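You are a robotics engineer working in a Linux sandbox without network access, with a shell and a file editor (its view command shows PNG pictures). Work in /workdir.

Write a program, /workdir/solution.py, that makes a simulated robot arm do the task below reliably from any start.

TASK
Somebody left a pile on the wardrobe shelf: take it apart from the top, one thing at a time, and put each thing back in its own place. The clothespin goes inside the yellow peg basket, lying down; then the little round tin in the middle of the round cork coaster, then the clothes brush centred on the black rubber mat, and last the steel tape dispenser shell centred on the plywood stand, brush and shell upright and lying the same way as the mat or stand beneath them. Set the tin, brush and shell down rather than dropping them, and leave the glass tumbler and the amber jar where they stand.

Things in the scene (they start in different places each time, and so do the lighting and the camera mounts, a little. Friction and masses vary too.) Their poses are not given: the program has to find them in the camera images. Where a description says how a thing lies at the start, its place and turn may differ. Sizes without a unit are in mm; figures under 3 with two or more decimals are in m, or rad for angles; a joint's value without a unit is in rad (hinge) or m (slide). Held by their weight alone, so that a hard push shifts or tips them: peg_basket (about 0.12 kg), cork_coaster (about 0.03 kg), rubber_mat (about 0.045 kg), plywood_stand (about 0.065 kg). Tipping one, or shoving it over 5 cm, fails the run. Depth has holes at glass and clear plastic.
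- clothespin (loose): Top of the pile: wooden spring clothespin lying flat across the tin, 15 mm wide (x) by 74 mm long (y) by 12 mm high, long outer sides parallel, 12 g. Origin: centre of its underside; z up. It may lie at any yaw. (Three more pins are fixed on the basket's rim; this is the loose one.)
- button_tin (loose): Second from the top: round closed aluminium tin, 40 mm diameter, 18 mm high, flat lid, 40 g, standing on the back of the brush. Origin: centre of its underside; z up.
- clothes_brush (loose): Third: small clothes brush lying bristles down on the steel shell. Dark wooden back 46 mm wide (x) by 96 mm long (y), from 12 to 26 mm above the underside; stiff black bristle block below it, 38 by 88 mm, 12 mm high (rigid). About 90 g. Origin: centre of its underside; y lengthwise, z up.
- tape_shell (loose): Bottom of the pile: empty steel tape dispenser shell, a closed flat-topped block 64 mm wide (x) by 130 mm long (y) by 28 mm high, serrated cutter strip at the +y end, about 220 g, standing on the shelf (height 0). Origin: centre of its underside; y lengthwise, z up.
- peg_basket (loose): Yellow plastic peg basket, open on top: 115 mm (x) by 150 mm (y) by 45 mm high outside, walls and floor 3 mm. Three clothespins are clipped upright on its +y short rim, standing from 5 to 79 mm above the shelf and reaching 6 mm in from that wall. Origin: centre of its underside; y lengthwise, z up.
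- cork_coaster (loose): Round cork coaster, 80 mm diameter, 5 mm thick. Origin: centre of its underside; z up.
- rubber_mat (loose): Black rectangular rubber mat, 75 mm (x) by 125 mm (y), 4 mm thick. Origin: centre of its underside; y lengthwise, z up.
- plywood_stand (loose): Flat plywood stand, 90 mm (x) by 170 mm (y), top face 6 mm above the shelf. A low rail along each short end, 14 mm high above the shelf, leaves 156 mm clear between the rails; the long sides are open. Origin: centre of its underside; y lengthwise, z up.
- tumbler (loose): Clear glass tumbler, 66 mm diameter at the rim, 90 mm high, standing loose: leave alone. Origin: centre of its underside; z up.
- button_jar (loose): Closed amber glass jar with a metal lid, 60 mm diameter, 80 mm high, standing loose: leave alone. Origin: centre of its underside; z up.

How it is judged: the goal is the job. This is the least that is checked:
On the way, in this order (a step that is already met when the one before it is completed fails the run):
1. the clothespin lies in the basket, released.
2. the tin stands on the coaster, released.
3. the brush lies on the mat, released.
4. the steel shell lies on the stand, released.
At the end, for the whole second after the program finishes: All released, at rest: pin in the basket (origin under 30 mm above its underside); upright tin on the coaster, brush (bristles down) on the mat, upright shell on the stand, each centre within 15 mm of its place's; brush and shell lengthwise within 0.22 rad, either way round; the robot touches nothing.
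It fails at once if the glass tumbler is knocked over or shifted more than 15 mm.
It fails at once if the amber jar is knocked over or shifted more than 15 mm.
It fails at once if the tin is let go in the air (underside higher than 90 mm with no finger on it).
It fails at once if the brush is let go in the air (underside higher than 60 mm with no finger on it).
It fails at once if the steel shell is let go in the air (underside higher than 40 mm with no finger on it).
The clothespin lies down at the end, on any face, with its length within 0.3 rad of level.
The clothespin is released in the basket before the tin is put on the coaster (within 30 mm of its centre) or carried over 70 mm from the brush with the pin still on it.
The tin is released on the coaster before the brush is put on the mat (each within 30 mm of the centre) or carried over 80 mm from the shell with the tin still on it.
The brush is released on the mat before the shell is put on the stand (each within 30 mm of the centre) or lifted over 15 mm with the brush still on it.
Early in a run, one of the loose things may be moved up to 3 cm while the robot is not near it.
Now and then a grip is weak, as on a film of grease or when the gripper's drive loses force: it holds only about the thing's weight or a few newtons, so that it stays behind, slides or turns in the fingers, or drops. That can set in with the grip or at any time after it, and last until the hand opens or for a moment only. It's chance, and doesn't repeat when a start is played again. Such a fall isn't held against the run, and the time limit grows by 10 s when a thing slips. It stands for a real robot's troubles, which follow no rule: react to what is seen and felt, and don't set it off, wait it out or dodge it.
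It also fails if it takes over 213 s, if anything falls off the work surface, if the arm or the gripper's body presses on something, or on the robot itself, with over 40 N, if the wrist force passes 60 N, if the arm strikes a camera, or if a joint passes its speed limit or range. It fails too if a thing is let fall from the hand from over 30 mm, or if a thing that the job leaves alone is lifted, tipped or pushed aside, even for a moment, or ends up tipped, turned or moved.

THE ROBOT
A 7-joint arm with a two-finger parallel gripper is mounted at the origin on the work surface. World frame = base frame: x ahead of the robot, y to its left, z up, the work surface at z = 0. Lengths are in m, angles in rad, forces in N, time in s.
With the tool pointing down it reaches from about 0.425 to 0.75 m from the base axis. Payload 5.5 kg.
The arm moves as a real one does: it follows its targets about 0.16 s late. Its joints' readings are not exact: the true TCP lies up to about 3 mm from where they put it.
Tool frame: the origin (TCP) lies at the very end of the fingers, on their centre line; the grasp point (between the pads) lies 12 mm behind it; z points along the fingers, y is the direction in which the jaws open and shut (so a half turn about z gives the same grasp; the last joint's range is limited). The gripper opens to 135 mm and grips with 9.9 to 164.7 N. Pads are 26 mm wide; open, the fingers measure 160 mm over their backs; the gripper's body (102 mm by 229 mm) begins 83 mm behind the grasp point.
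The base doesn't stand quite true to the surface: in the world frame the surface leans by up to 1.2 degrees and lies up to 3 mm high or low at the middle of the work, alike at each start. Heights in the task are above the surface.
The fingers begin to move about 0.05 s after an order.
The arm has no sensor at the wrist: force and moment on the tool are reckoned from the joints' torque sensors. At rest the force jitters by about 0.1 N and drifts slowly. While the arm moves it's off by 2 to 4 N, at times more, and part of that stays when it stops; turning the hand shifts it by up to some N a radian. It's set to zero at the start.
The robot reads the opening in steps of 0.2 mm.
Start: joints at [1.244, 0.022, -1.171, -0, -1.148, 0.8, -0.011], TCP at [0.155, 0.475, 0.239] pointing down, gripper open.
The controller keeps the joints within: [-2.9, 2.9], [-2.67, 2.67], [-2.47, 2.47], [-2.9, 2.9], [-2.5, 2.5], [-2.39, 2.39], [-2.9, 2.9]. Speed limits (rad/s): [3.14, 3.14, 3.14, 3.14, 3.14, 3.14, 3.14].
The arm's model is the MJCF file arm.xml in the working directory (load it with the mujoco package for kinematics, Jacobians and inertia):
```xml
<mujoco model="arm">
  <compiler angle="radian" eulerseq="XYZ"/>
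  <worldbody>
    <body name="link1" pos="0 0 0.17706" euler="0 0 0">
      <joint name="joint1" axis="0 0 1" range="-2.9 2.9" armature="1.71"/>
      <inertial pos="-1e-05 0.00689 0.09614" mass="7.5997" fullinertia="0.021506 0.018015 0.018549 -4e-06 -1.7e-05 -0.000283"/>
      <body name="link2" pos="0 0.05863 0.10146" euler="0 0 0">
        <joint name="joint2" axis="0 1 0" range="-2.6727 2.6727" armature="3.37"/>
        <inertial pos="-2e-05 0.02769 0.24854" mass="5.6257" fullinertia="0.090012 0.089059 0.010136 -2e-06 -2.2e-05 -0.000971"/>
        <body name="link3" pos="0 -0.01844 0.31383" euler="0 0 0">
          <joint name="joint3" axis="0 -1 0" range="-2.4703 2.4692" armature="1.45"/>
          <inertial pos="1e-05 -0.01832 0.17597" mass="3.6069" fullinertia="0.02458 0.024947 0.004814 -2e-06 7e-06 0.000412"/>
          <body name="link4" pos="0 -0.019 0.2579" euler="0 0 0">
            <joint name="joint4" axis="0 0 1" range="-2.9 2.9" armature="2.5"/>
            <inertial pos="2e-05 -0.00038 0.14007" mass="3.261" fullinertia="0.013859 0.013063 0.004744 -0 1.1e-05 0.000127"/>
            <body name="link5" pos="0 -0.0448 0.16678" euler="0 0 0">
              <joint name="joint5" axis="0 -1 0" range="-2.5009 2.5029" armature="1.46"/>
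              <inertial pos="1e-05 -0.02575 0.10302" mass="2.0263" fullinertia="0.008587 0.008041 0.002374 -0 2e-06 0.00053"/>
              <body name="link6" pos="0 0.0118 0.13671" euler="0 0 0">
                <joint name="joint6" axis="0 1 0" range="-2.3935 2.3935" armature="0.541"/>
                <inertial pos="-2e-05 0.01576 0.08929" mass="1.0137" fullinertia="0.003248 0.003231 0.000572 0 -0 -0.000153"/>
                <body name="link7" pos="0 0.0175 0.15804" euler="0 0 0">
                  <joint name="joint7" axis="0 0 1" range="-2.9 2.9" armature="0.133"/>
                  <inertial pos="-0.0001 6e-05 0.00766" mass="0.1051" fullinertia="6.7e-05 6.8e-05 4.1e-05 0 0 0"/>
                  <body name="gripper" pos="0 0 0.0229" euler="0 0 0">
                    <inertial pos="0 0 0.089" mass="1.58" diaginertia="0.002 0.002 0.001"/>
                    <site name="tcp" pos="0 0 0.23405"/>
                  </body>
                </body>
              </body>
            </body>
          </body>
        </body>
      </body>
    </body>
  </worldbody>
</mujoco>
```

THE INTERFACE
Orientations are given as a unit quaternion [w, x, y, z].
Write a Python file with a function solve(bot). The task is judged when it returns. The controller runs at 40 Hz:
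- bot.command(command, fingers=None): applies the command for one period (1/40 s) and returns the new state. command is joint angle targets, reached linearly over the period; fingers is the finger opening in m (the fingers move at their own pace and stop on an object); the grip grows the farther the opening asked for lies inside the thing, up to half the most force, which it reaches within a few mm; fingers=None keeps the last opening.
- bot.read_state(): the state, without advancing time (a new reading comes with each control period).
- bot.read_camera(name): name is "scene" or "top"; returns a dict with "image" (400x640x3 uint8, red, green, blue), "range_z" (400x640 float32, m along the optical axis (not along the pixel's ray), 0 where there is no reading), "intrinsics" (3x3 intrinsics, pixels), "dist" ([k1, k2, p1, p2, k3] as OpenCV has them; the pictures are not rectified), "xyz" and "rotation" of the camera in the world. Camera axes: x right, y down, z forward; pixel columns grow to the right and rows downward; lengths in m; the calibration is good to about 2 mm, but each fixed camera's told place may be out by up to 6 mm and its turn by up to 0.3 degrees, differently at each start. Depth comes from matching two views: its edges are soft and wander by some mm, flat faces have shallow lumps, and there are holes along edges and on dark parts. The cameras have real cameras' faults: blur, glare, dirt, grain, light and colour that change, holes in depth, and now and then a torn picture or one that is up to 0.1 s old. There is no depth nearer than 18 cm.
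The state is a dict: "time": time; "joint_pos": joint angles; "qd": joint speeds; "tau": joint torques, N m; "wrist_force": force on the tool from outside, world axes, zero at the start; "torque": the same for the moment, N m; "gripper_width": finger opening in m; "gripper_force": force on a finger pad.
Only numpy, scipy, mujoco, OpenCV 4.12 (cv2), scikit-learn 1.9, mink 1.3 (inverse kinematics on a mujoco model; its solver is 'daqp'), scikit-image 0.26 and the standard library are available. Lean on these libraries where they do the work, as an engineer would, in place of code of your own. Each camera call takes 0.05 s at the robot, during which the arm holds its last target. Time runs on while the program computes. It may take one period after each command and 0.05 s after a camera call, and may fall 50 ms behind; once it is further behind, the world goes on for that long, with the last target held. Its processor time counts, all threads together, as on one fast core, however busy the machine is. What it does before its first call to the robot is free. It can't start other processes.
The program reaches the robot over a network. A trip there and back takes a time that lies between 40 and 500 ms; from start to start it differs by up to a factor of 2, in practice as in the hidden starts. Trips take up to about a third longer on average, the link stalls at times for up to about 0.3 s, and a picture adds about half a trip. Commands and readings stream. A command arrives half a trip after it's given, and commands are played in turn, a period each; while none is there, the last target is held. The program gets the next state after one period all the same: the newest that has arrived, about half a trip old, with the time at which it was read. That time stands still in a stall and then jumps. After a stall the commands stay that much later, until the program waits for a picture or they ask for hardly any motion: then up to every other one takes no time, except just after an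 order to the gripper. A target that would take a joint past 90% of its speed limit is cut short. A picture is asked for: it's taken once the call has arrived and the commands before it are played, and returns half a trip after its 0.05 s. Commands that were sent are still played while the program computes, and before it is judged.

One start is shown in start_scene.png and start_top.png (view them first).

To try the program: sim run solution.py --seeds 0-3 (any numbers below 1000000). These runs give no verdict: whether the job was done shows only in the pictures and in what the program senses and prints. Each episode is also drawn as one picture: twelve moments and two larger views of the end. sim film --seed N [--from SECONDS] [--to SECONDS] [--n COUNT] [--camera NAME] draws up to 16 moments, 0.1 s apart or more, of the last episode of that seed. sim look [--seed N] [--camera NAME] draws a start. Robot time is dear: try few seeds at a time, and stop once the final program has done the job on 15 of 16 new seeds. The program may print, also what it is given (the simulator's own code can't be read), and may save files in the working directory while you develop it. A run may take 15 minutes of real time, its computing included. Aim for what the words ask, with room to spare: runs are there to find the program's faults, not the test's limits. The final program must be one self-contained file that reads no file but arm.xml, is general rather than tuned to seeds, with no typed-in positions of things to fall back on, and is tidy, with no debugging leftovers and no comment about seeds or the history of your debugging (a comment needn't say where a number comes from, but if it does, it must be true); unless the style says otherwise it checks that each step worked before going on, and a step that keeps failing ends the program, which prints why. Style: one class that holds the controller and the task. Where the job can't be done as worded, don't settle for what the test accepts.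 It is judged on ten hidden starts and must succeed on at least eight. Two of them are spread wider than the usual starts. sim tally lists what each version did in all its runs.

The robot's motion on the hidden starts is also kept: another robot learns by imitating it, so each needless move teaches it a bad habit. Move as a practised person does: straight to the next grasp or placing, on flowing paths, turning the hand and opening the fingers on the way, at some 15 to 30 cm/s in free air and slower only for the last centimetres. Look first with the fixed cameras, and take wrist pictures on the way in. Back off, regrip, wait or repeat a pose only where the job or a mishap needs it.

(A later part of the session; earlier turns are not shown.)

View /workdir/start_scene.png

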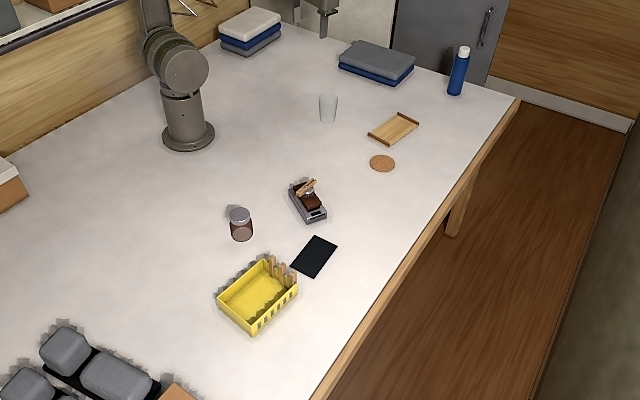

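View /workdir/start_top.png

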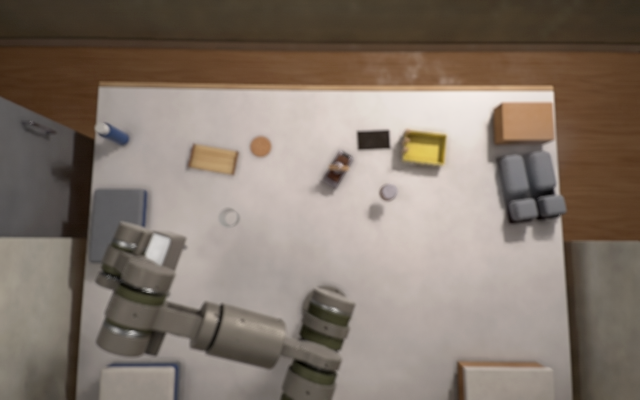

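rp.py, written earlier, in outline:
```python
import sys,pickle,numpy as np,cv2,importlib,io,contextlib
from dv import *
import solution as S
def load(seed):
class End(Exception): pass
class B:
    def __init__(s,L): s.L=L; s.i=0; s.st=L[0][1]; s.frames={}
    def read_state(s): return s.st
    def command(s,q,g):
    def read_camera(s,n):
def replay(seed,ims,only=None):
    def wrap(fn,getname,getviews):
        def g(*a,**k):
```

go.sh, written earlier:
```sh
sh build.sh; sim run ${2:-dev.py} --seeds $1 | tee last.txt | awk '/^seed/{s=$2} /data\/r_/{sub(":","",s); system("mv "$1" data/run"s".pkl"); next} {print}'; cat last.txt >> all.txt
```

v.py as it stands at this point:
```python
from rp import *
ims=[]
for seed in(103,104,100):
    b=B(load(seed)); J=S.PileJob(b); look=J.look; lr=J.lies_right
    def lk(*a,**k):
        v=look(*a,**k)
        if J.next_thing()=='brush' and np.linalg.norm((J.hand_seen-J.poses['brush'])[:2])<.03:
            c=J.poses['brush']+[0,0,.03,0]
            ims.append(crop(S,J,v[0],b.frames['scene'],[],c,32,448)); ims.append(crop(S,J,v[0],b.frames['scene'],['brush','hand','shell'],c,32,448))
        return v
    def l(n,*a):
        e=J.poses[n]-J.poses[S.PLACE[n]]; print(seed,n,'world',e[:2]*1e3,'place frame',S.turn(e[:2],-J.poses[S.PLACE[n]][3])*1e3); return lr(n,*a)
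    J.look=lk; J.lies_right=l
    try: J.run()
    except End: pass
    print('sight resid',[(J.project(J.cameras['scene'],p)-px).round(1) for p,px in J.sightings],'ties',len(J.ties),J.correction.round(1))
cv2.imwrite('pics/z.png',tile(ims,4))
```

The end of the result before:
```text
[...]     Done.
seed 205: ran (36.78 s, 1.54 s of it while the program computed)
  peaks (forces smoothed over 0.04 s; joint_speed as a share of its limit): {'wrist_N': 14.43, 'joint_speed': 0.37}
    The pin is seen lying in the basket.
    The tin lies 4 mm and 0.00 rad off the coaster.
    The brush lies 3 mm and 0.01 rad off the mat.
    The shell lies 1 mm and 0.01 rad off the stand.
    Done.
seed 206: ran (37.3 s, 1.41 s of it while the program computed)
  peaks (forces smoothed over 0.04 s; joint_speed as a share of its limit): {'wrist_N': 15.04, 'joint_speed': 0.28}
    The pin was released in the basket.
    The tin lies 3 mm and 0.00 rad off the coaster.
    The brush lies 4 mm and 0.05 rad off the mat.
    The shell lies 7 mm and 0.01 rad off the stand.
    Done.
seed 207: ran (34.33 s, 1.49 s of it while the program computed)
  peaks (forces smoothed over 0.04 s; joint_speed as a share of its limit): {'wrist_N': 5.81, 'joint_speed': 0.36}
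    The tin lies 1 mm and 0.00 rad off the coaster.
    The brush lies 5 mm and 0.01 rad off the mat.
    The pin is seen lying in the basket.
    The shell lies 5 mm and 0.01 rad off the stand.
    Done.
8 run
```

```bash
cd /workdir; sim run solution.py --seeds 208-215 | grep -v "printed:\|drawn"; python - <<'E'
import cv2,glob,numpy as np
o=[]
for s in range(200,216):
    im=cv2.imread(sorted(glob.glob(f'pics/film_*_{s}.png'))[-1]); h=im.shape[0]
    a=im[h-450:,600:][90:420,130:520]; b=im[h-450:,:600][130:300,100:490]
    t=np.vstack([a,b]); t=cv2.resize(t,None,fx=1.25,fy=1.25,interpolation=2); cv2.putText(t,str(s),(4,20),0,.7,(0,0,255),2); o.append(t)
for k in(0,1): cv2.imwrite(f'pics/end{k}.png',np.vstack([np.hstack(o[8*k+i:8*k+i+4]) for i in(0,4)]))
E
```

View /workdir/pics/end0.png

View /workdir/pics/end1.png

```text
seed 208: ran (53.21 s, 2.59 s of it while the program computed)
  peaks (forces smoothed over 0.04 s; joint_speed as a share of its limit): {'wrist_N': 40.56, 'joint_speed': 0.36}
    The pin is seen lying in the basket.
    The tin lies 7 mm and 0.00 rad off the coaster.
    The brush is not between the fingers; looking for it again.
    The brush is not between the fingers; looking for it again.
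    The brush is not between the fingers; looking for it again.
    The brush is not between the fingers; looking for it again.
    The brush is not between the fingers; looking for it again.
    Stopped: the brush is still not in its place after 5 tries
seed 209: ran (36.79 s, 1.43 s of it while the program computed)
  peaks (forces smoothed over 0.04 s; joint_speed as a share of its limit): {'wrist_N': 7.6, 'joint_speed': 0.27}
    The pin is seen lying in the basket.
    The tin lies 0 mm and 0.00 rad off the coaster.
    The brush lies 1 mm and 0.00 rad off the mat.
    The shell lies 2 mm and 0.02 rad off the stand.
    Done.
seed 210: ran (37.56 s, 1.48 s of it while the program computed)
  peaks (forces smoothed over 0.04 s; joint_speed as a share of its limit): {'wrist_N': 12.08, 'joint_speed': 0.28}
    The pin was released in the basket.
    The tin lies 4 mm and 0.00 rad off the coaster.
    The brush lies 6 mm and 0.02 rad off the mat.
    The shell lies 3 mm and 0.00 rad off the stand.
    Done.
seed 211: ran (35.51 s, 1.47 s of it while the program computed)
  peaks (forces smoothed over 0.04 s; joint_speed as a share of its limit): {'wrist_N': 11.83, 'joint_speed': 0.28}
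    The pin is seen lying in the basket.
    The tin lies 2 mm and 0.00 rad off the coaster.
    The brush lies 1 mm and 0.02 rad off the mat.
    The shell lies 4 mm and 0.02 rad off the stand.
    Done.
seed 212: ran (42.22 s, 1.53 s of it while the program computed)
  peaks (forces smoothed over 0.04 s; joint_speed as a share of its limit): {'wrist_N': 13.44, 'joint_speed': 0.3}
    The pin is seen lying in the basket.
    The tin lies 3 mm and 0.00 rad off the coaster.
    The brush lies 12 mm and 0.01 rad off the mat.
    The brush does not seem to lie right; taking a closer look.
    The brush lies 1 mm and 0.04 rad off the mat.
    The shell lies 2 mm and 0.05 rad off the stand.
    Done.
seed 213: ran (33.52 s, 1.44 s of it while the program computed)
  peaks (forces smoothed over 0.04 s; joint_speed as a share of its limit): {'wrist_N': 16.37, 'joint_speed': 0.42}
    The pin is seen lying in the basket.
    The tin lies 4 mm and 0.00 rad off the coaster.
    The brush lies 3 mm and 0.01 rad off the mat.
    The shell lies 1 mm and 0.01 rad off the stand.
    Done.
seed 214: ran (40.8 s, 1.36 s of it while the program computed)
  peaks (forces smoothed over 0.04 s; joint_speed as a share of its limit): {'wrist_N': 9.52, 'joint_speed': 0.43}
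    The pin is seen lying in the basket.
    The grip on the tin feels weak; gripping again.
    The tin lies 3 mm and 0.00 rad off the coaster.
    The brush lies 2 mm and 0.02 rad off the mat.
    The shell lies 2 mm and 0.01 rad off the stand.
    Done.
seed 215: ran (39.47 s, 1.5 s of it while the program computed)
  peaks (forces smoothed over 0.04 s; joint_speed as a share of its limit): {'wrist_N': 14.08, 'joint_speed': 0.26}
    The grip on the pin feels weak; gripping again.
    The pin was released in the basket.
    The tin lies 2 mm and 0.00 rad off the coaster.
    The brush lies 3 mm and 0.03 rad off the mat.
    The shell lies 3 mm and 0.02 rad off the stand.
    Done.
8 run
```

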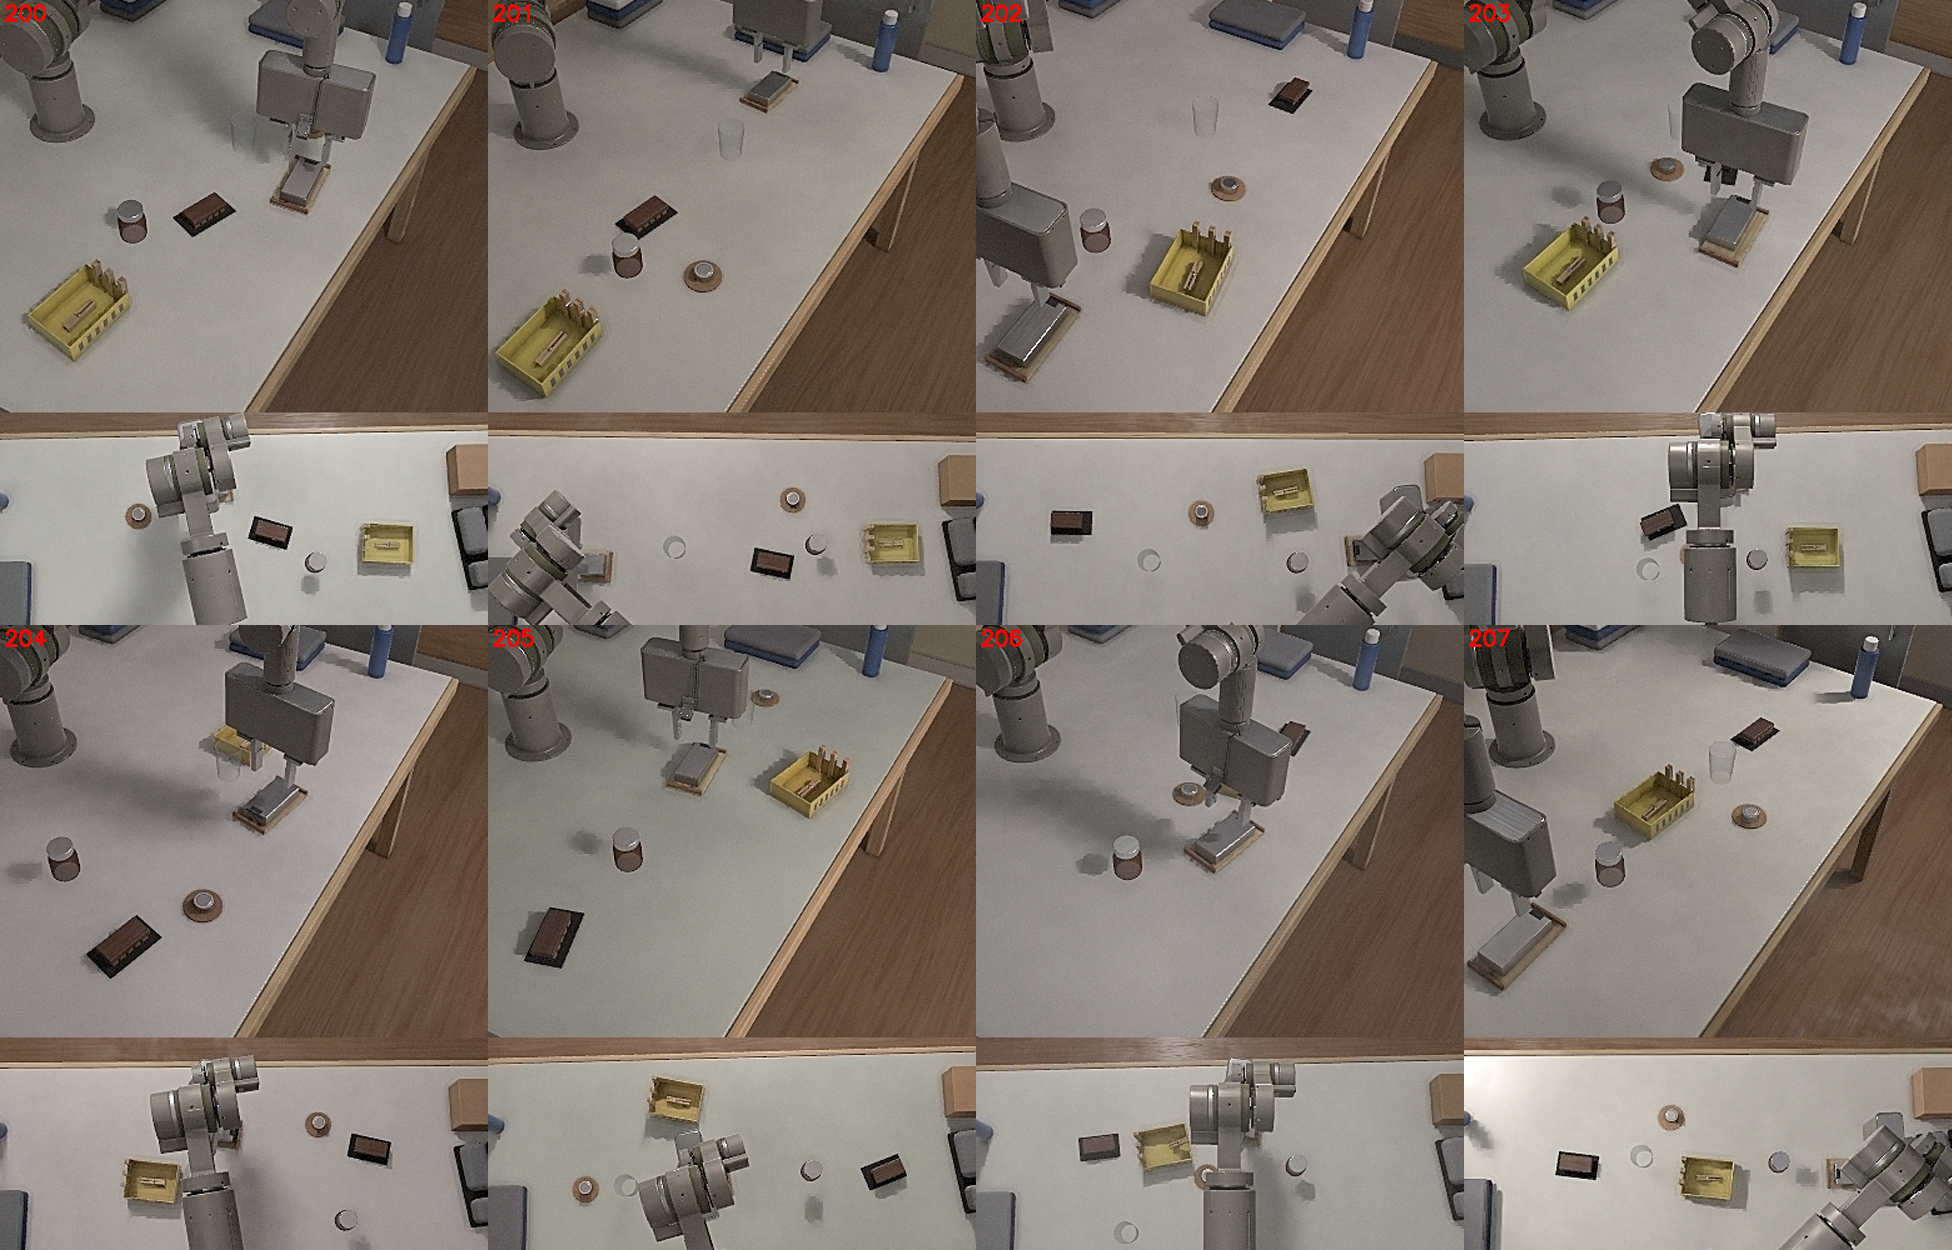

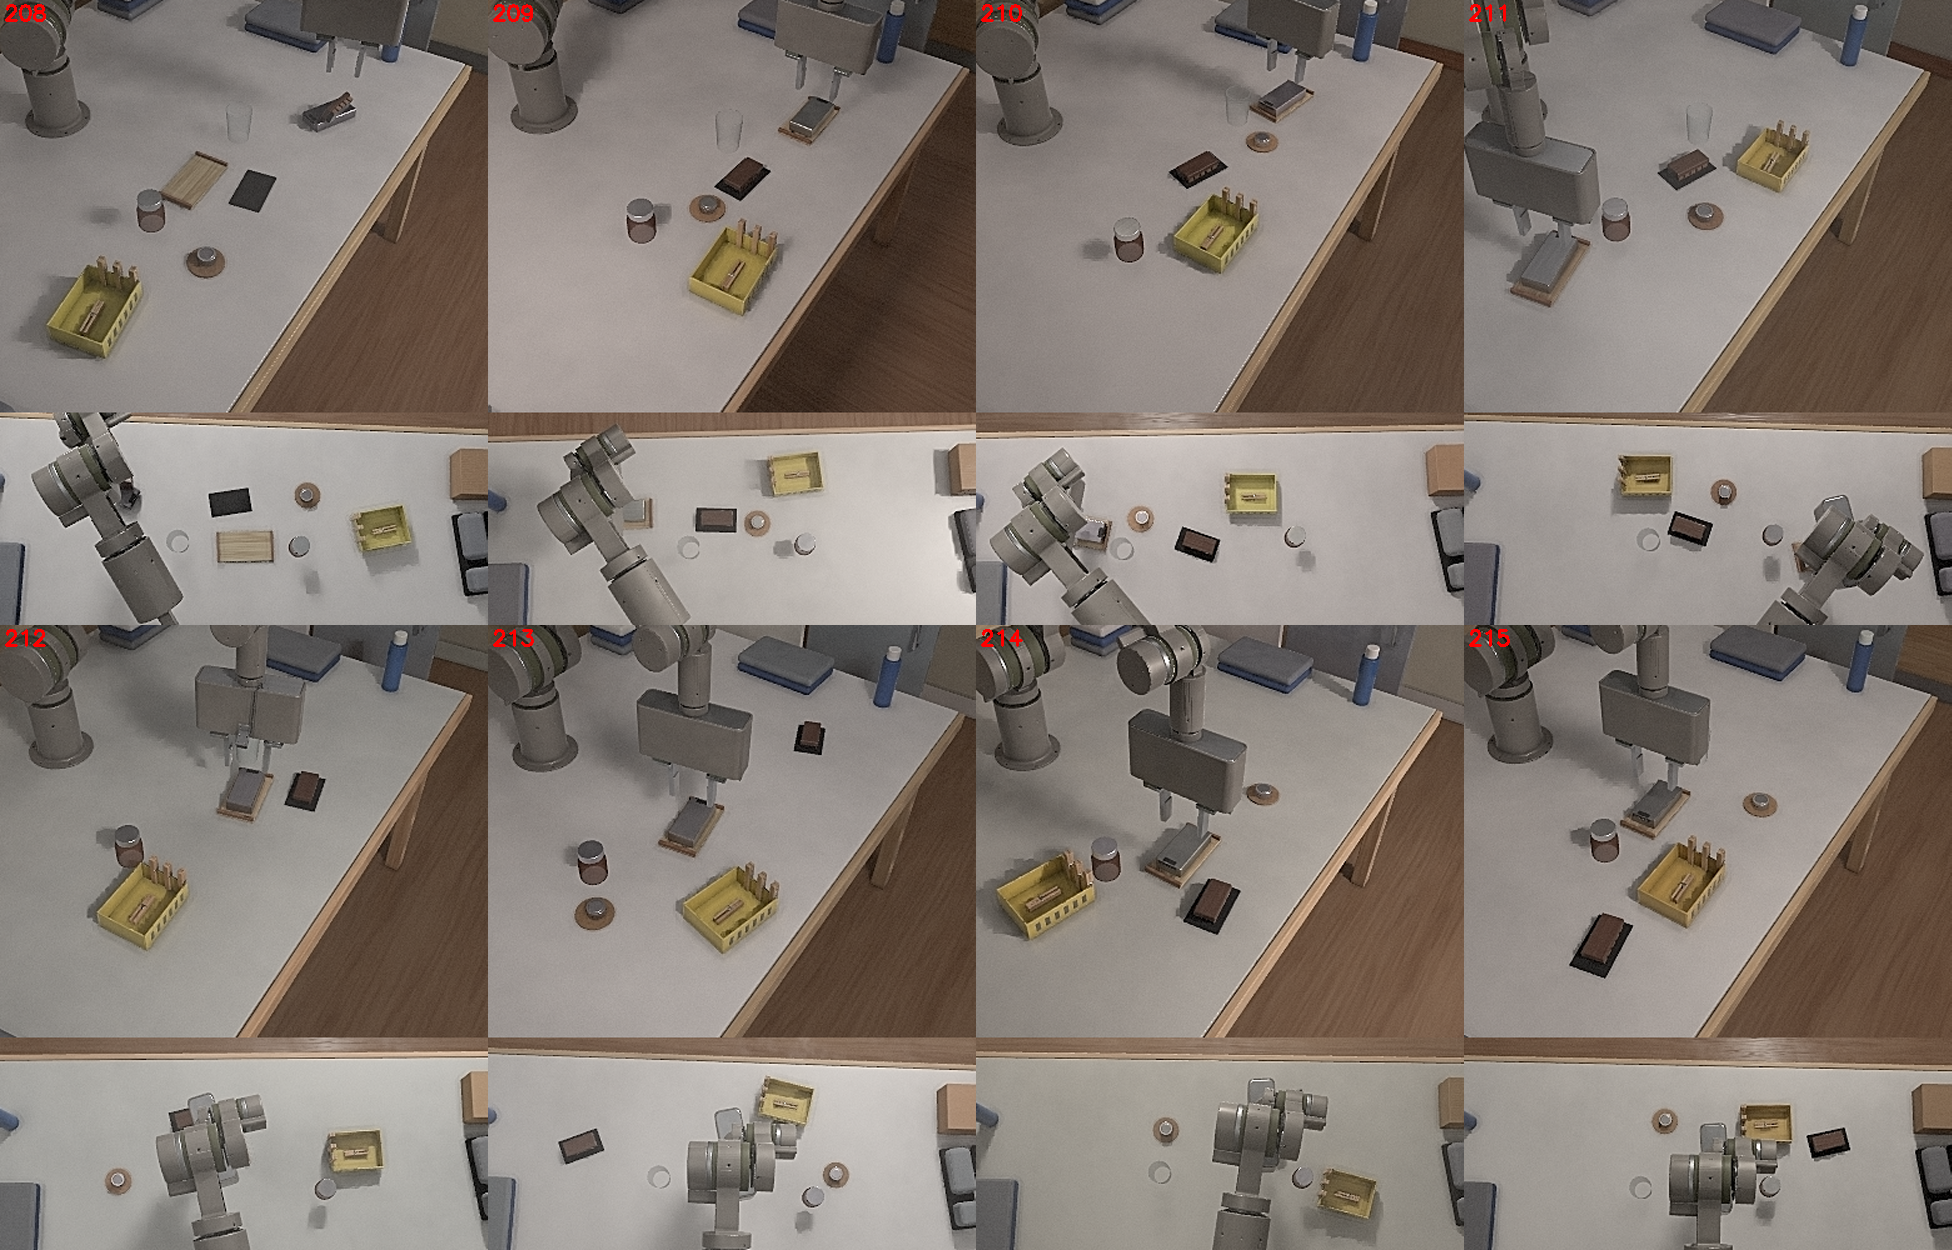

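```bash
cd /workdir; cp solution.py v1.py; sh go.sh 208 | grep -v drawn; cat > v.py <<'E'
from rp import *
ims=[]
b=B(load(208)); J=S.PileJob(b); look=J.look; sn=J.snap
def lk(*a,**k):
    v=look(*a,**k); print('look %.1f'%J.state['time'],J.hand_seen,[(J.project(J.cameras['scene'],p)-px).round(1) for p,px in J.sightings],J.correction.round(1))
    if len(ims)<12 and 'brush' in J.poses:
        c=J.poses['shell']+[0,0,.06,0]
        ims.append(crop(S,J,v[0],b.frames['scene'],['hand']+list(S.PILE),c,36,448))
    return v
tr=J.track
def t(n,v,*a):
    g=J.poses[n].copy(); r=tr(n,v,*a)
    if n in S.PILE:
        print('  track',n,r,g,(J.poses[n]-g)*1e3)
        if len(ims)<12: ims.append(crop(S,J,v[0],b.frames['scene'],[n],J.poses[n]+[0,0,.01,0],24,448))
    return r
J.look=lk; J.track=t
try: J.run()
except Exception as e: print(repr(e))
print('ties',len(J.ties))
cv2.imwrite('pics/z.png',tile(ims,4))
E
OPENBLAS_NUM_THREADS=1 python v.py | head -30
```

View /workdir/pics/z.png

```text
seed 208: ran (53.18 s, 2.55 s of it while the program computed)
  peaks (forces smoothed over 0.04 s; joint_speed as a share of its limit): {'wrist_N': 44.16, 'joint_speed': 0.36}
  printed:
    The pin is seen lying in the basket.
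    The tin lies 5 mm and 0.00 rad off the coaster.
    The brush is not between the fingers; looking for it again.
    The brush is not between the fingers; looking for it again.
    The brush is not between the fingers; looking for it again.
    The brush is not between the fingers; looking for it again.
    The brush is not between the fingers; looking for it again.
    Stopped: the brush is still not in its place after 5 tries
1 run
look 4.4 [0.606 0.39  0.144 0.621] [array([-0.3,  0.3])] [-1.4  0.8 -0.1 -1.4 -0.3 -0.7 -0.2 -0.5  1.   0.5 -0.9  0.3]
  track pin True [0.603 0.382 0.072 0.62 ] [-0.5  1.5  0.  10. ]
look 6.6 [0.603 0.384 0.077 0.63 ] [array([-0.1,  0.2]), array([-0.3,  0.1])] [-1.4  0.8 -0.  -1.4 -0.4 -0.7 -0.2 -0.5  1.   0.5 -1.   0.3]
look 12.1 [ 0.51  -0.43   0.018  0.224] [array([-0.3,  0.1]), array([-0.6,  0. ]), array([0.7, 0.3])] [-1.1  0.3  0.8 -0.9  0.2 -1.1 -0.2 -0.8  1.2  0.8 -0.9  0.3]
  track tin True [0.601 0.379 0.054 0.62 ] [0.5 2.  0.  0. ]
look 17.2 [0.602 0.381 0.058 0.224] [array([-0.2,  0.3]), array([-0.4,  0.2]), array([0.7, 0.4]), array([-0.3, -0.6])] [-1.   0.3  1.  -0.9  0.2 -1.1 -0.1 -0.8  1.2  0.8 -0.9  0.3]
The pin is seen lying in the basket.
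look 21.2 [ 0.61  -0.191  0.009  0.224] [array([-0.2,  0.3]), array([-0.4,  0.2]), array([0.7, 0.4]), array([-0.3, -0.6])] [-1.   0.3  1.  -0.9  0.2 -1.1 -0.1 -0.8  1.2  0.8 -0.9  0.3]
  track brush True [ 0.608  0.381  0.028 -0.458] [ 1.   0.5  0.  10. ]
look 25.4 [ 0.609  0.382  0.035 -0.448] [array([-0.2,  0.3]), array([-0.4,  0.2]), array([0.7, 0.4]), array([-0.3, -0.6])] [-1.   0.3  1.  -0.9  0.2 -1.1 -0.1 -0.8  1.2  0.8 -0.9  0.3]
  track tin True [ 0.61  -0.191  0.005  0.224] [-1.1  4.6  0.   0. ]
The tin lies 5 mm and 0.00 rad off the coaster.
The brush is not between the fingers; looking for it again.
look 28.8 [ 0.609  0.382  0.16  -0.448] [array([-0.2,  0.3]), array([-0.4,  0.2]), array([0.7, 0.4]), array([-0.3, -0.6])] [-1.   0.3  1.  -0.9  0.2 -1.1 -0.1 -0.8  1.2  0.8 -0.9  0.3]
look 31.3 [ 0.62   0.371  0.05  -0.422] [array([-0.2,  0.3]), array([-0.4,  0.2]), array([0.7, 0.4]), array([-0.3, -0.6])] [-1.   0.3  1.  -0.9  0.2 -1.1 -0.1 -0.8  1.2  0.8 -0.9  0.3]
The brush is not between the fingers; looking for it again.
look 34.5 [ 0.622  0.371  0.161 -0.422] [array([-0.2,  0.3]), array([-0.4,  0.2]), array([0.7, 0.4]), array([-0.3, -0.6])] [-1.   0.3  1.  -0.9  0.2 -1.1 -0.1 -0.8  1.2  0.8 -0.9  0.3]
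look 37.0 [ 0.621  0.387  0.043 -0.441] [array([-0.2,  0.3]), array([-0.4,  0.2]), array([0.7, 0.4]), array([-0.3, -0.6])] [-1.   0.3  1.  -0.9  0.2 -1.1 -0.1 -0.8  1.2  0.8 -0.9  0.3]
The brush is not between the fingers; looking for it again.
look 40.2 [ 0.623  0.387  0.161 -0.443] [array([-0.2,  0.3]), array([-0.4,  0.2]), array([0.7, 0.4]), array([-0.3, -0.6])] [-1.   0.3  1.  -0.9  0.2 -1.1 -0.1 -0.8  1.2  0.8 -0.9  0.3]
look 42.7 [ 0.626  0.377  0.047 -0.266] [array([-0.2,  0.3]), array([-0.4,  0.2]), array([0.7, 0.4]), array([-0.3, -0.6])] [-1.   0.3  1.  -0.9  0.2 -1.1 -0.1 -0.8  1.2  0.8 -0.9  0.3]
The brush is not between the fingers; looking for it again.
look 45.8 [ 0.628  0.377  0.161 -0.267] [array([-0.2,  0.3]), array([-0.4,  0.2]), array([0.7, 0.4]), array([-0.3, -0.6])] [-1.   0.3  1.  -0.9  0.2 -1.1 -0.1 -0.8  1.2  0.8 -0.9  0.3]
look 48.3 [0.632 0.389 0.045 0.284] [array([-0.2,  0.3]), array([-0.4,  0.2]), array([0.7, 0.4]), array([-0.3, -0.6])] [-1.   0.3  1.  -0.9  0.2 -1.1 -0.1 -0.8  1.2  0.8 -0.9  0.3]
The brush is not between the fingers; looking for it again.
look 51.5 [0.633 0.389 0.16  0.285] [array([-0.2,  0.3]), array([-0.4,  0.2]), array([0.7, 0.4]), array([-0.3, -0.6])] [-1.   0.3  1.  -0.9  0.2 -1.1 -0.1 -0.8  1.2  0.8 -0.9  0.3]
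RuntimeError('the brush is still not in its place after 5 tries')
ties 4
```

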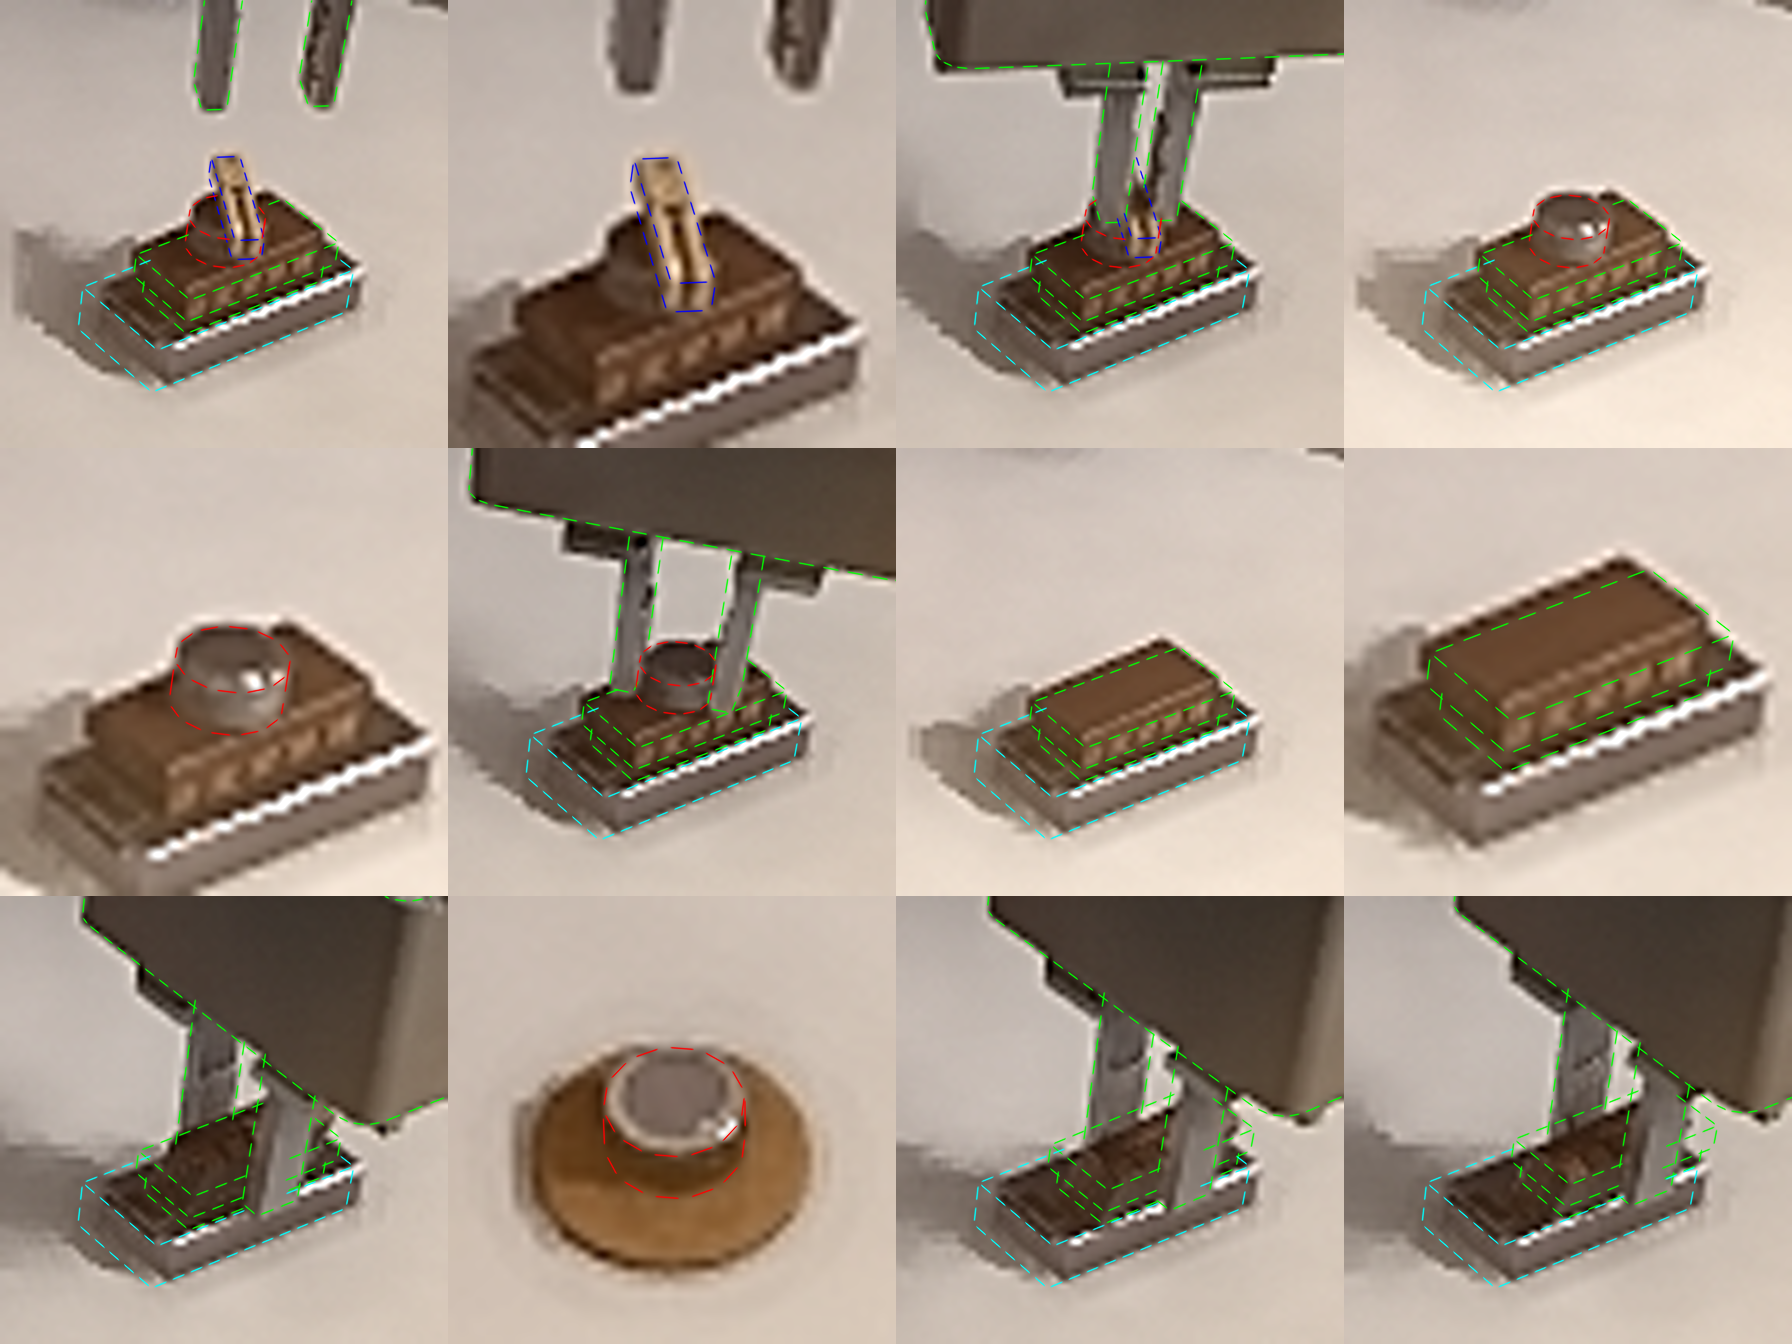

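```bash
cd /workdir && cmp solution.py v1.py && echo same; sha256sum solution.py; wc -l solution.py; sim tally; grep -nE "open\(|pickle|imwrite|seed|debug|TODO|^import|^from|^class |^def |print\(" solution.py
```

```bash
cd /workdir && sed -n 1,140p solution.py; grep -n "#" solution.py | sed -n 1,200p
```

```text
same
3effae9579be862dc84f7b0bd565808635f781dcdb612470abe38138f46f4e8b  solution.py
1161 solution.py
versions 1-1: 6 runs
version 2, probe.py: 3 runs, on seeds 1-2,4; peak wrist force 63 N, highest fall 0 mm, largest shift of a thing to be left alone 0 mm
version 3, probe.py: 2 runs, on seeds 0-1; peak wrist force 17 N, highest fall 0 mm, largest shift of a thing to be left alone 0 mm
version 4, cap.py: 12 runs, on seeds 6-17; peak wrist force 0 N, highest fall 0 mm, largest shift of a thing to be left alone 0 mm
version 5, dev.py: 2 runs, on seeds 0-1; peak wrist force 38 N, highest fall 0 mm, largest shift of a thing to be left alone 0 mm
version 6, dev.py: 6 runs, on seeds 2-7; peak wrist force 12 N, highest fall 5 mm, largest shift of a thing to be left alone 0 mm
version 7, inj.py: 4 runs, on seeds 8-11; peak wrist force 62 N, highest fall 41 mm, largest shift of a thing to be left alone 0 mm
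version 8, inj.py: 4 runs, on seeds 12-15; peak wrist force 19 N, highest fall 13 mm, largest shift of a thing to be left alone 0 mm
version 9, solution.py: 8 runs, on seeds 100-107; peak wrist force 61 N, highest fall 5 mm, largest shift of a thing to be left alone 0 mm
version 10, dev.py: 3 runs, on seeds 103-105; peak wrist force 62 N, highest fall 5 mm, largest shift of a thing to be left alone 0 mm
version 11, dev.py: 3 runs, on seeds 100,103-104; peak wrist force 26 N, highest fall 5 mm, largest shift of a thing to be left alone 0 mm
version 12, solution.py as it stands: 16 runs, on seeds 200-215; peak wrist force 41 N, highest fall 5 mm, largest shift of a thing to be left alone 0 mm
version 13, dev.py: 1 runs, on seeds 208; peak wrist force 44 N, highest fall 4 mm, largest shift of a thing to be left alone 0 mm
8:from types import SimpleNamespace
10:import cv2
11:import mink
12:import mujoco
13:import numpy as np
14:from scipy.optimize import least_squares
15:from scipy.spatial.transform import Rotation
24:def prism(width, length, z0, z1, radius=0.0, x=0.0, y=0.0):
64:def turn(points, angle):
71:def half_turn_wrap(angle):
75:def ramp(value, low, high):
80:def gap(points, part, pose=(0, 0, 0, 0)):
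87:def outline(part, step):
103:def height_of(shape):
107:def is_round(shape):
111:def fingers(opening):
116:def sample(image, pixels, outside=0.0):
121:def marked(view, explained):
126:def grid_around(centre, reach, cell):
132:def at_height(points, z):
136:def fit_scores(evidence, cell, part, yaws, border=0.010):
149:def best_of(scores, grid, yaws, z):
154:def all_yaws(shape, count=12):
158:def ease(seconds):
167:def delayed(progress, start, count):
172:class PileJob:
888:        print(f"The {name} lies {1000 * distance:.0f} mm and {askew:.2f} rad off the {PLACE[name]}.")
900:            print("The pin is seen lying in the basket." if seen else "The pin was released in the basket.")
903:            print("The pin does not lie down in the basket.")
920:        print(f"The {name} does not seem to lie right; taking a closer look.")
1045:            print(f"The grip on the {name} feels weak; gripping again.")
1074:        print(f"The {name} {why}; looking for it again.")
1154:        print("Done." + "".join(f" The {name} was released on its place but stayed out of sight." for name in unseen))
1157:def solve(bot):
1161:        print("Stopped:", reason)
```

```text
"""Take the pile on the shelf apart and put each thing in its own place.

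All poses are in the shelf frame (z = height above the shelf) and are arrays
[x, y, z, yaw]. A thing's z is that of its underside, its yaw that of its short
(x) axis. The hand's yaw is the direction of the jaws, so a hand and a thing of
the same yaw make a grasp across the thing's width.
"""
from types import SimpleNamespace

import cv2
import mink
import mujoco
import numpy as np
from scipy.optimize import least_squares
from scipy.spatial.transform import Rotation

DT = 1 / 40

# The shelf in the frame of the arm's joint readings, measured by touching it.
SHELF_ORIGIN = np.array([0.0, 0.0, 0.0050])
SHELF_TURN = Rotation.from_rotvec([-0.0106, 0.0028, 0.0]).as_matrix()


def prism(width, length, z0, z1, radius=0.0, x=0.0, y=0.0):
    """An upright prism on a rounded rectangle; sizes in mm, result in m."""
    return np.array([width / 2, length / 2, radius, z0, z1, x, y]) / 1000


# The first prism of a shape is its main part.
SHAPES = {
    "pin": [prism(15, 74, 0, 12)],
    "tin": [prism(40, 40, 0, 18, 20)],
    "brush": [prism(46, 96, 12, 26), prism(38, 88, 0, 12)],
    "shell": [prism(64, 130, 0, 28)],
    "basket": [prism(115, 150, 0, 45), prism(85, 15, 45, 79, y=73.5)],
    "coaster": [prism(80, 80, 0, 5, 40)],
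    "mat": [prism(75, 125, 0, 4)],
    "stand": [prism(90, 170, 0, 6), prism(90, 7, 6, 14, y=81.5), prism(90, 7, 6, 14, y=-81.5)],
    "tumbler": [prism(66, 66, 0, 90, 33)],
    "jar": [prism(60, 60, 0, 80, 30)],
}
# Where edges show in the pictures: the brush's colour changes lower down than its back begins.
LOOKS = {**SHAPES, "brush": [prism(46, 94, 6, 25), prism(40, 82, 0, 6)]}
# The basket as floor, walls and fixed pins, for reaching into it.
BASKET_PARTS = [prism(115, 150, 0, 3), prism(3, 150, 0, 45, x=56), prism(3, 150, 0, 45, x=-56),
                prism(115, 3, 0, 45, y=73.5), prism(115, 3, 0, 45, y=-73.5), prism(85, 15, 5, 79, y=73.5)]
PILE = ("pin", "tin", "brush", "shell")
PLACE = {"pin": "basket", "tin": "coaster", "brush": "mat", "shell": "stand"}
FLOOR = {"basket": 0.003, "coaster": 0.005, "mat": 0.004, "stand": 0.006}
FRAGILE = ("tumbler", "jar")
HAND_BODY = prism(229, 70, 111, 233, 15)
FINGER_WIDTH, FINGER_THICKNESS = 0.026, 0.0125

TIP_HEIGHT = {"pin": 0.0025, "tin": 0.0035, "brush": 0.007, "shell": 0.008}  # fingertips above the underside
FIRM_SQUEEZE = 0.0012  # opening asked for inside the thing: about 50 N, for carrying
LIGHT_SQUEEZE = 0.00035  # about 15 N: a thing that meets its place early slides up between the pads
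WEAK_FORCE = 8.0  # below the gripper's least force: the grip has not taken
PIN_DROP = 0.010  # keeps the fingertips above a pin that has slipped out into the basket
SPEED = 0.30
TURN_SPEED = 1.6
TRIES = 5


def turn(points, angle):
    """Turn 2D points about the origin."""
    c, s = np.cos(angle), np.sin(angle)
    x, y = points[..., 0], points[..., 1]
    return np.stack([c * x - s * y, s * x + c * y], -1)


def half_turn_wrap(angle):
    return (angle + np.pi / 2) % np.pi - np.pi / 2


def ramp(value, low, high):
    """0 at `low`, 1 at `high`, linear between."""
    return np.clip((value - low) / (high - low), 0, 1)


def gap(points, part, pose=(0, 0, 0, 0)):
    """Signed distance of 2D points from a prism's footprint."""
    q = np.abs(turn(points - np.asarray(pose[:2]), -pose[3]) - part[5:7]) - (part[:2] - part[2])
    x, y = q[..., 0], q[..., 1]
    return np.hypot(np.maximum(x, 0), np.maximum(y, 0)) + np.minimum(np.maximum(x, y), 0) - part[2]


def outline(part, step):
    """Corners of a prism's footprint, anticlockwise, about `step` apart at most."""
    radius = part[2]
    corners = []
    for k, sign in enumerate([(1, 1), (-1, 1), (-1, -1), (1, -1)]):
        count = 1 + max(3, round(1.6 * radius / step)) if radius else 1
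        angles = (k + np.linspace(0, 1, count)) * np.pi / 2
        corners.extend((part[:2] - radius) * sign + radius * np.c_[np.cos(angles), np.sin(angles)])
    points = []
    for a, b in zip(corners, corners[1:] + corners[:1]):
        length = np.linalg.norm(b - a)
        if length > 1e-6:
            points.extend(np.linspace(a, b, max(1, round(length / step)), endpoint=False))
    return np.array(points) + part[5:7]


def height_of(shape):
    return max(part[4] for part in shape)


def is_round(shape):
    return shape[0][2] >= shape[0][1] - 1e-6


def fingers(opening):
    offset = 500 * (opening + FINGER_THICKNESS)
    return [prism(1000 * FINGER_THICKNESS, 1000 * FINGER_WIDTH, 0, 110, x=side * offset) for side in (-1, 1)]


def sample(image, pixels, outside=0.0):
    return cv2.remap(image, pixels.astype(np.float32), None, cv2.INTER_LINEAR,
                     borderValue=(outside,) * 3)


def marked(view, explained):
    """A copy of a view with another mask of pixels that known things explain."""
    return SimpleNamespace(**{**vars(view), "explained": explained})


def grid_around(centre, reach, cell):
    """A square grid of shelf points; rows run along x and columns along y."""
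    steps = np.arange(-round(reach / cell), round(reach / cell) + 1) * cell
    return np.stack(np.meshgrid(centre[0] + steps, centre[1] + steps, indexing="ij"), -1)


def at_height(points, z):
    return np.concatenate([points, np.full(points.shape[:-1] + (1,), z)], -1)


def fit_scores(evidence, cell, part, yaws, border=0.010):
    """For each yaw and cell, the evidence inside a footprint less that just around it."""
    offsets = grid_around((0, 0), np.hypot(*part[:2]) + border, cell)
    scores = []
    for yaw in yaws:
19:# The shelf in the frame of the arm's joint readings, measured by touching it.
29:# The first prism of a shape is its main part.
42:# Where edges show in the pictures: the brush's colour changes lower down than its back begins.
44:# The basket as floor, walls and fixed pins, for reaching into it.
54:TIP_HEIGHT = {"pin": 0.0025, "tin": 0.0035, "brush": 0.007, "shell": 0.008}  # fingertips above the underside
55:FIRM_SQUEEZE = 0.0012  # opening asked for inside the thing: about 50 N, for carrying
56:LIGHT_SQUEEZE = 0.00035  # about 15 N: a thing that meets its place early slides up between the pads
57:WEAK_FORCE = 8.0  # below the gripper's least force: the grip has not taken
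58:PIN_DROP = 0.010  # keeps the fingertips above a pin that has slipped out into the basket
187:        self.piled = set(PILE)  # still where the pile stood
188:        self.fresh = set()      # seen since the hand last touched the pile
189:        self.placed = set()     # released on their places
190:        self.checked = set()    # seen to lie right on their places
191:        self.missing = {}       # things to search for, with where they were last known
192:        self.unseen = dict.fromkeys(FRAGILE, 1)  # looks since each was last in sight
193:        self.propped = False    # the thing last searched for does not lie flat
203:    # ------------------------------------------------------------------ cameras
212:        # Where each pixel's ray meets the shelf, to pick out the working part of it.
258:        # The shelf is the commonest surface: a wide median gives its colour.
307:    # ------------------------------------------------------------ finding things
314:            # Seen obliquely, the upper part of the near wall counts too; sampling lower re-centres it.
535:        length = length * (self.project(view.camera, starts).min(1) > 12)  # the picture's border is no edge
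570:        misfit(result.x)  # leaves the cameras at the solution
650:        # Its height is that of what it lies on, unless the depth shows it to be propped up.
662:    # ------------------------------------------------------------------- motion
726:            # A load must clear things even after sliding to the ends of the pads.
739:                    aside = 0.03  # it may have been shifted since it was last seen
756:            # Straight up at first, so that a thing that stays behind is not dragged off its seat.
838:    # ----------------------------------------------------------------- watching
956:                # Towards the robot's left, where the arm hides the thing from neither camera.
975:    # --------------------------------------------------------------------- task
1034:        closed = (height_of(SHAPES[name]) if name == "pin" else width) - 0.002  # a fallen pin may lie on its side
1061:            offset=offset,                         # of its centre, in the hand's frame
1062:            hang=hang,                             # how far it reaches below the fingertips
1063:            depth=height_of(SHAPES[name]) - hang,  # how much of its height is between the pads
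1064:            droop=0.02 if self.propped else 0.0,   # allowance for a thing taken up aslant
1078:        # It may have knocked something that was already put away.
1113:            # Only a clear scene picture is sharp enough to grasp by; without one, the hand looks on its way in.
```

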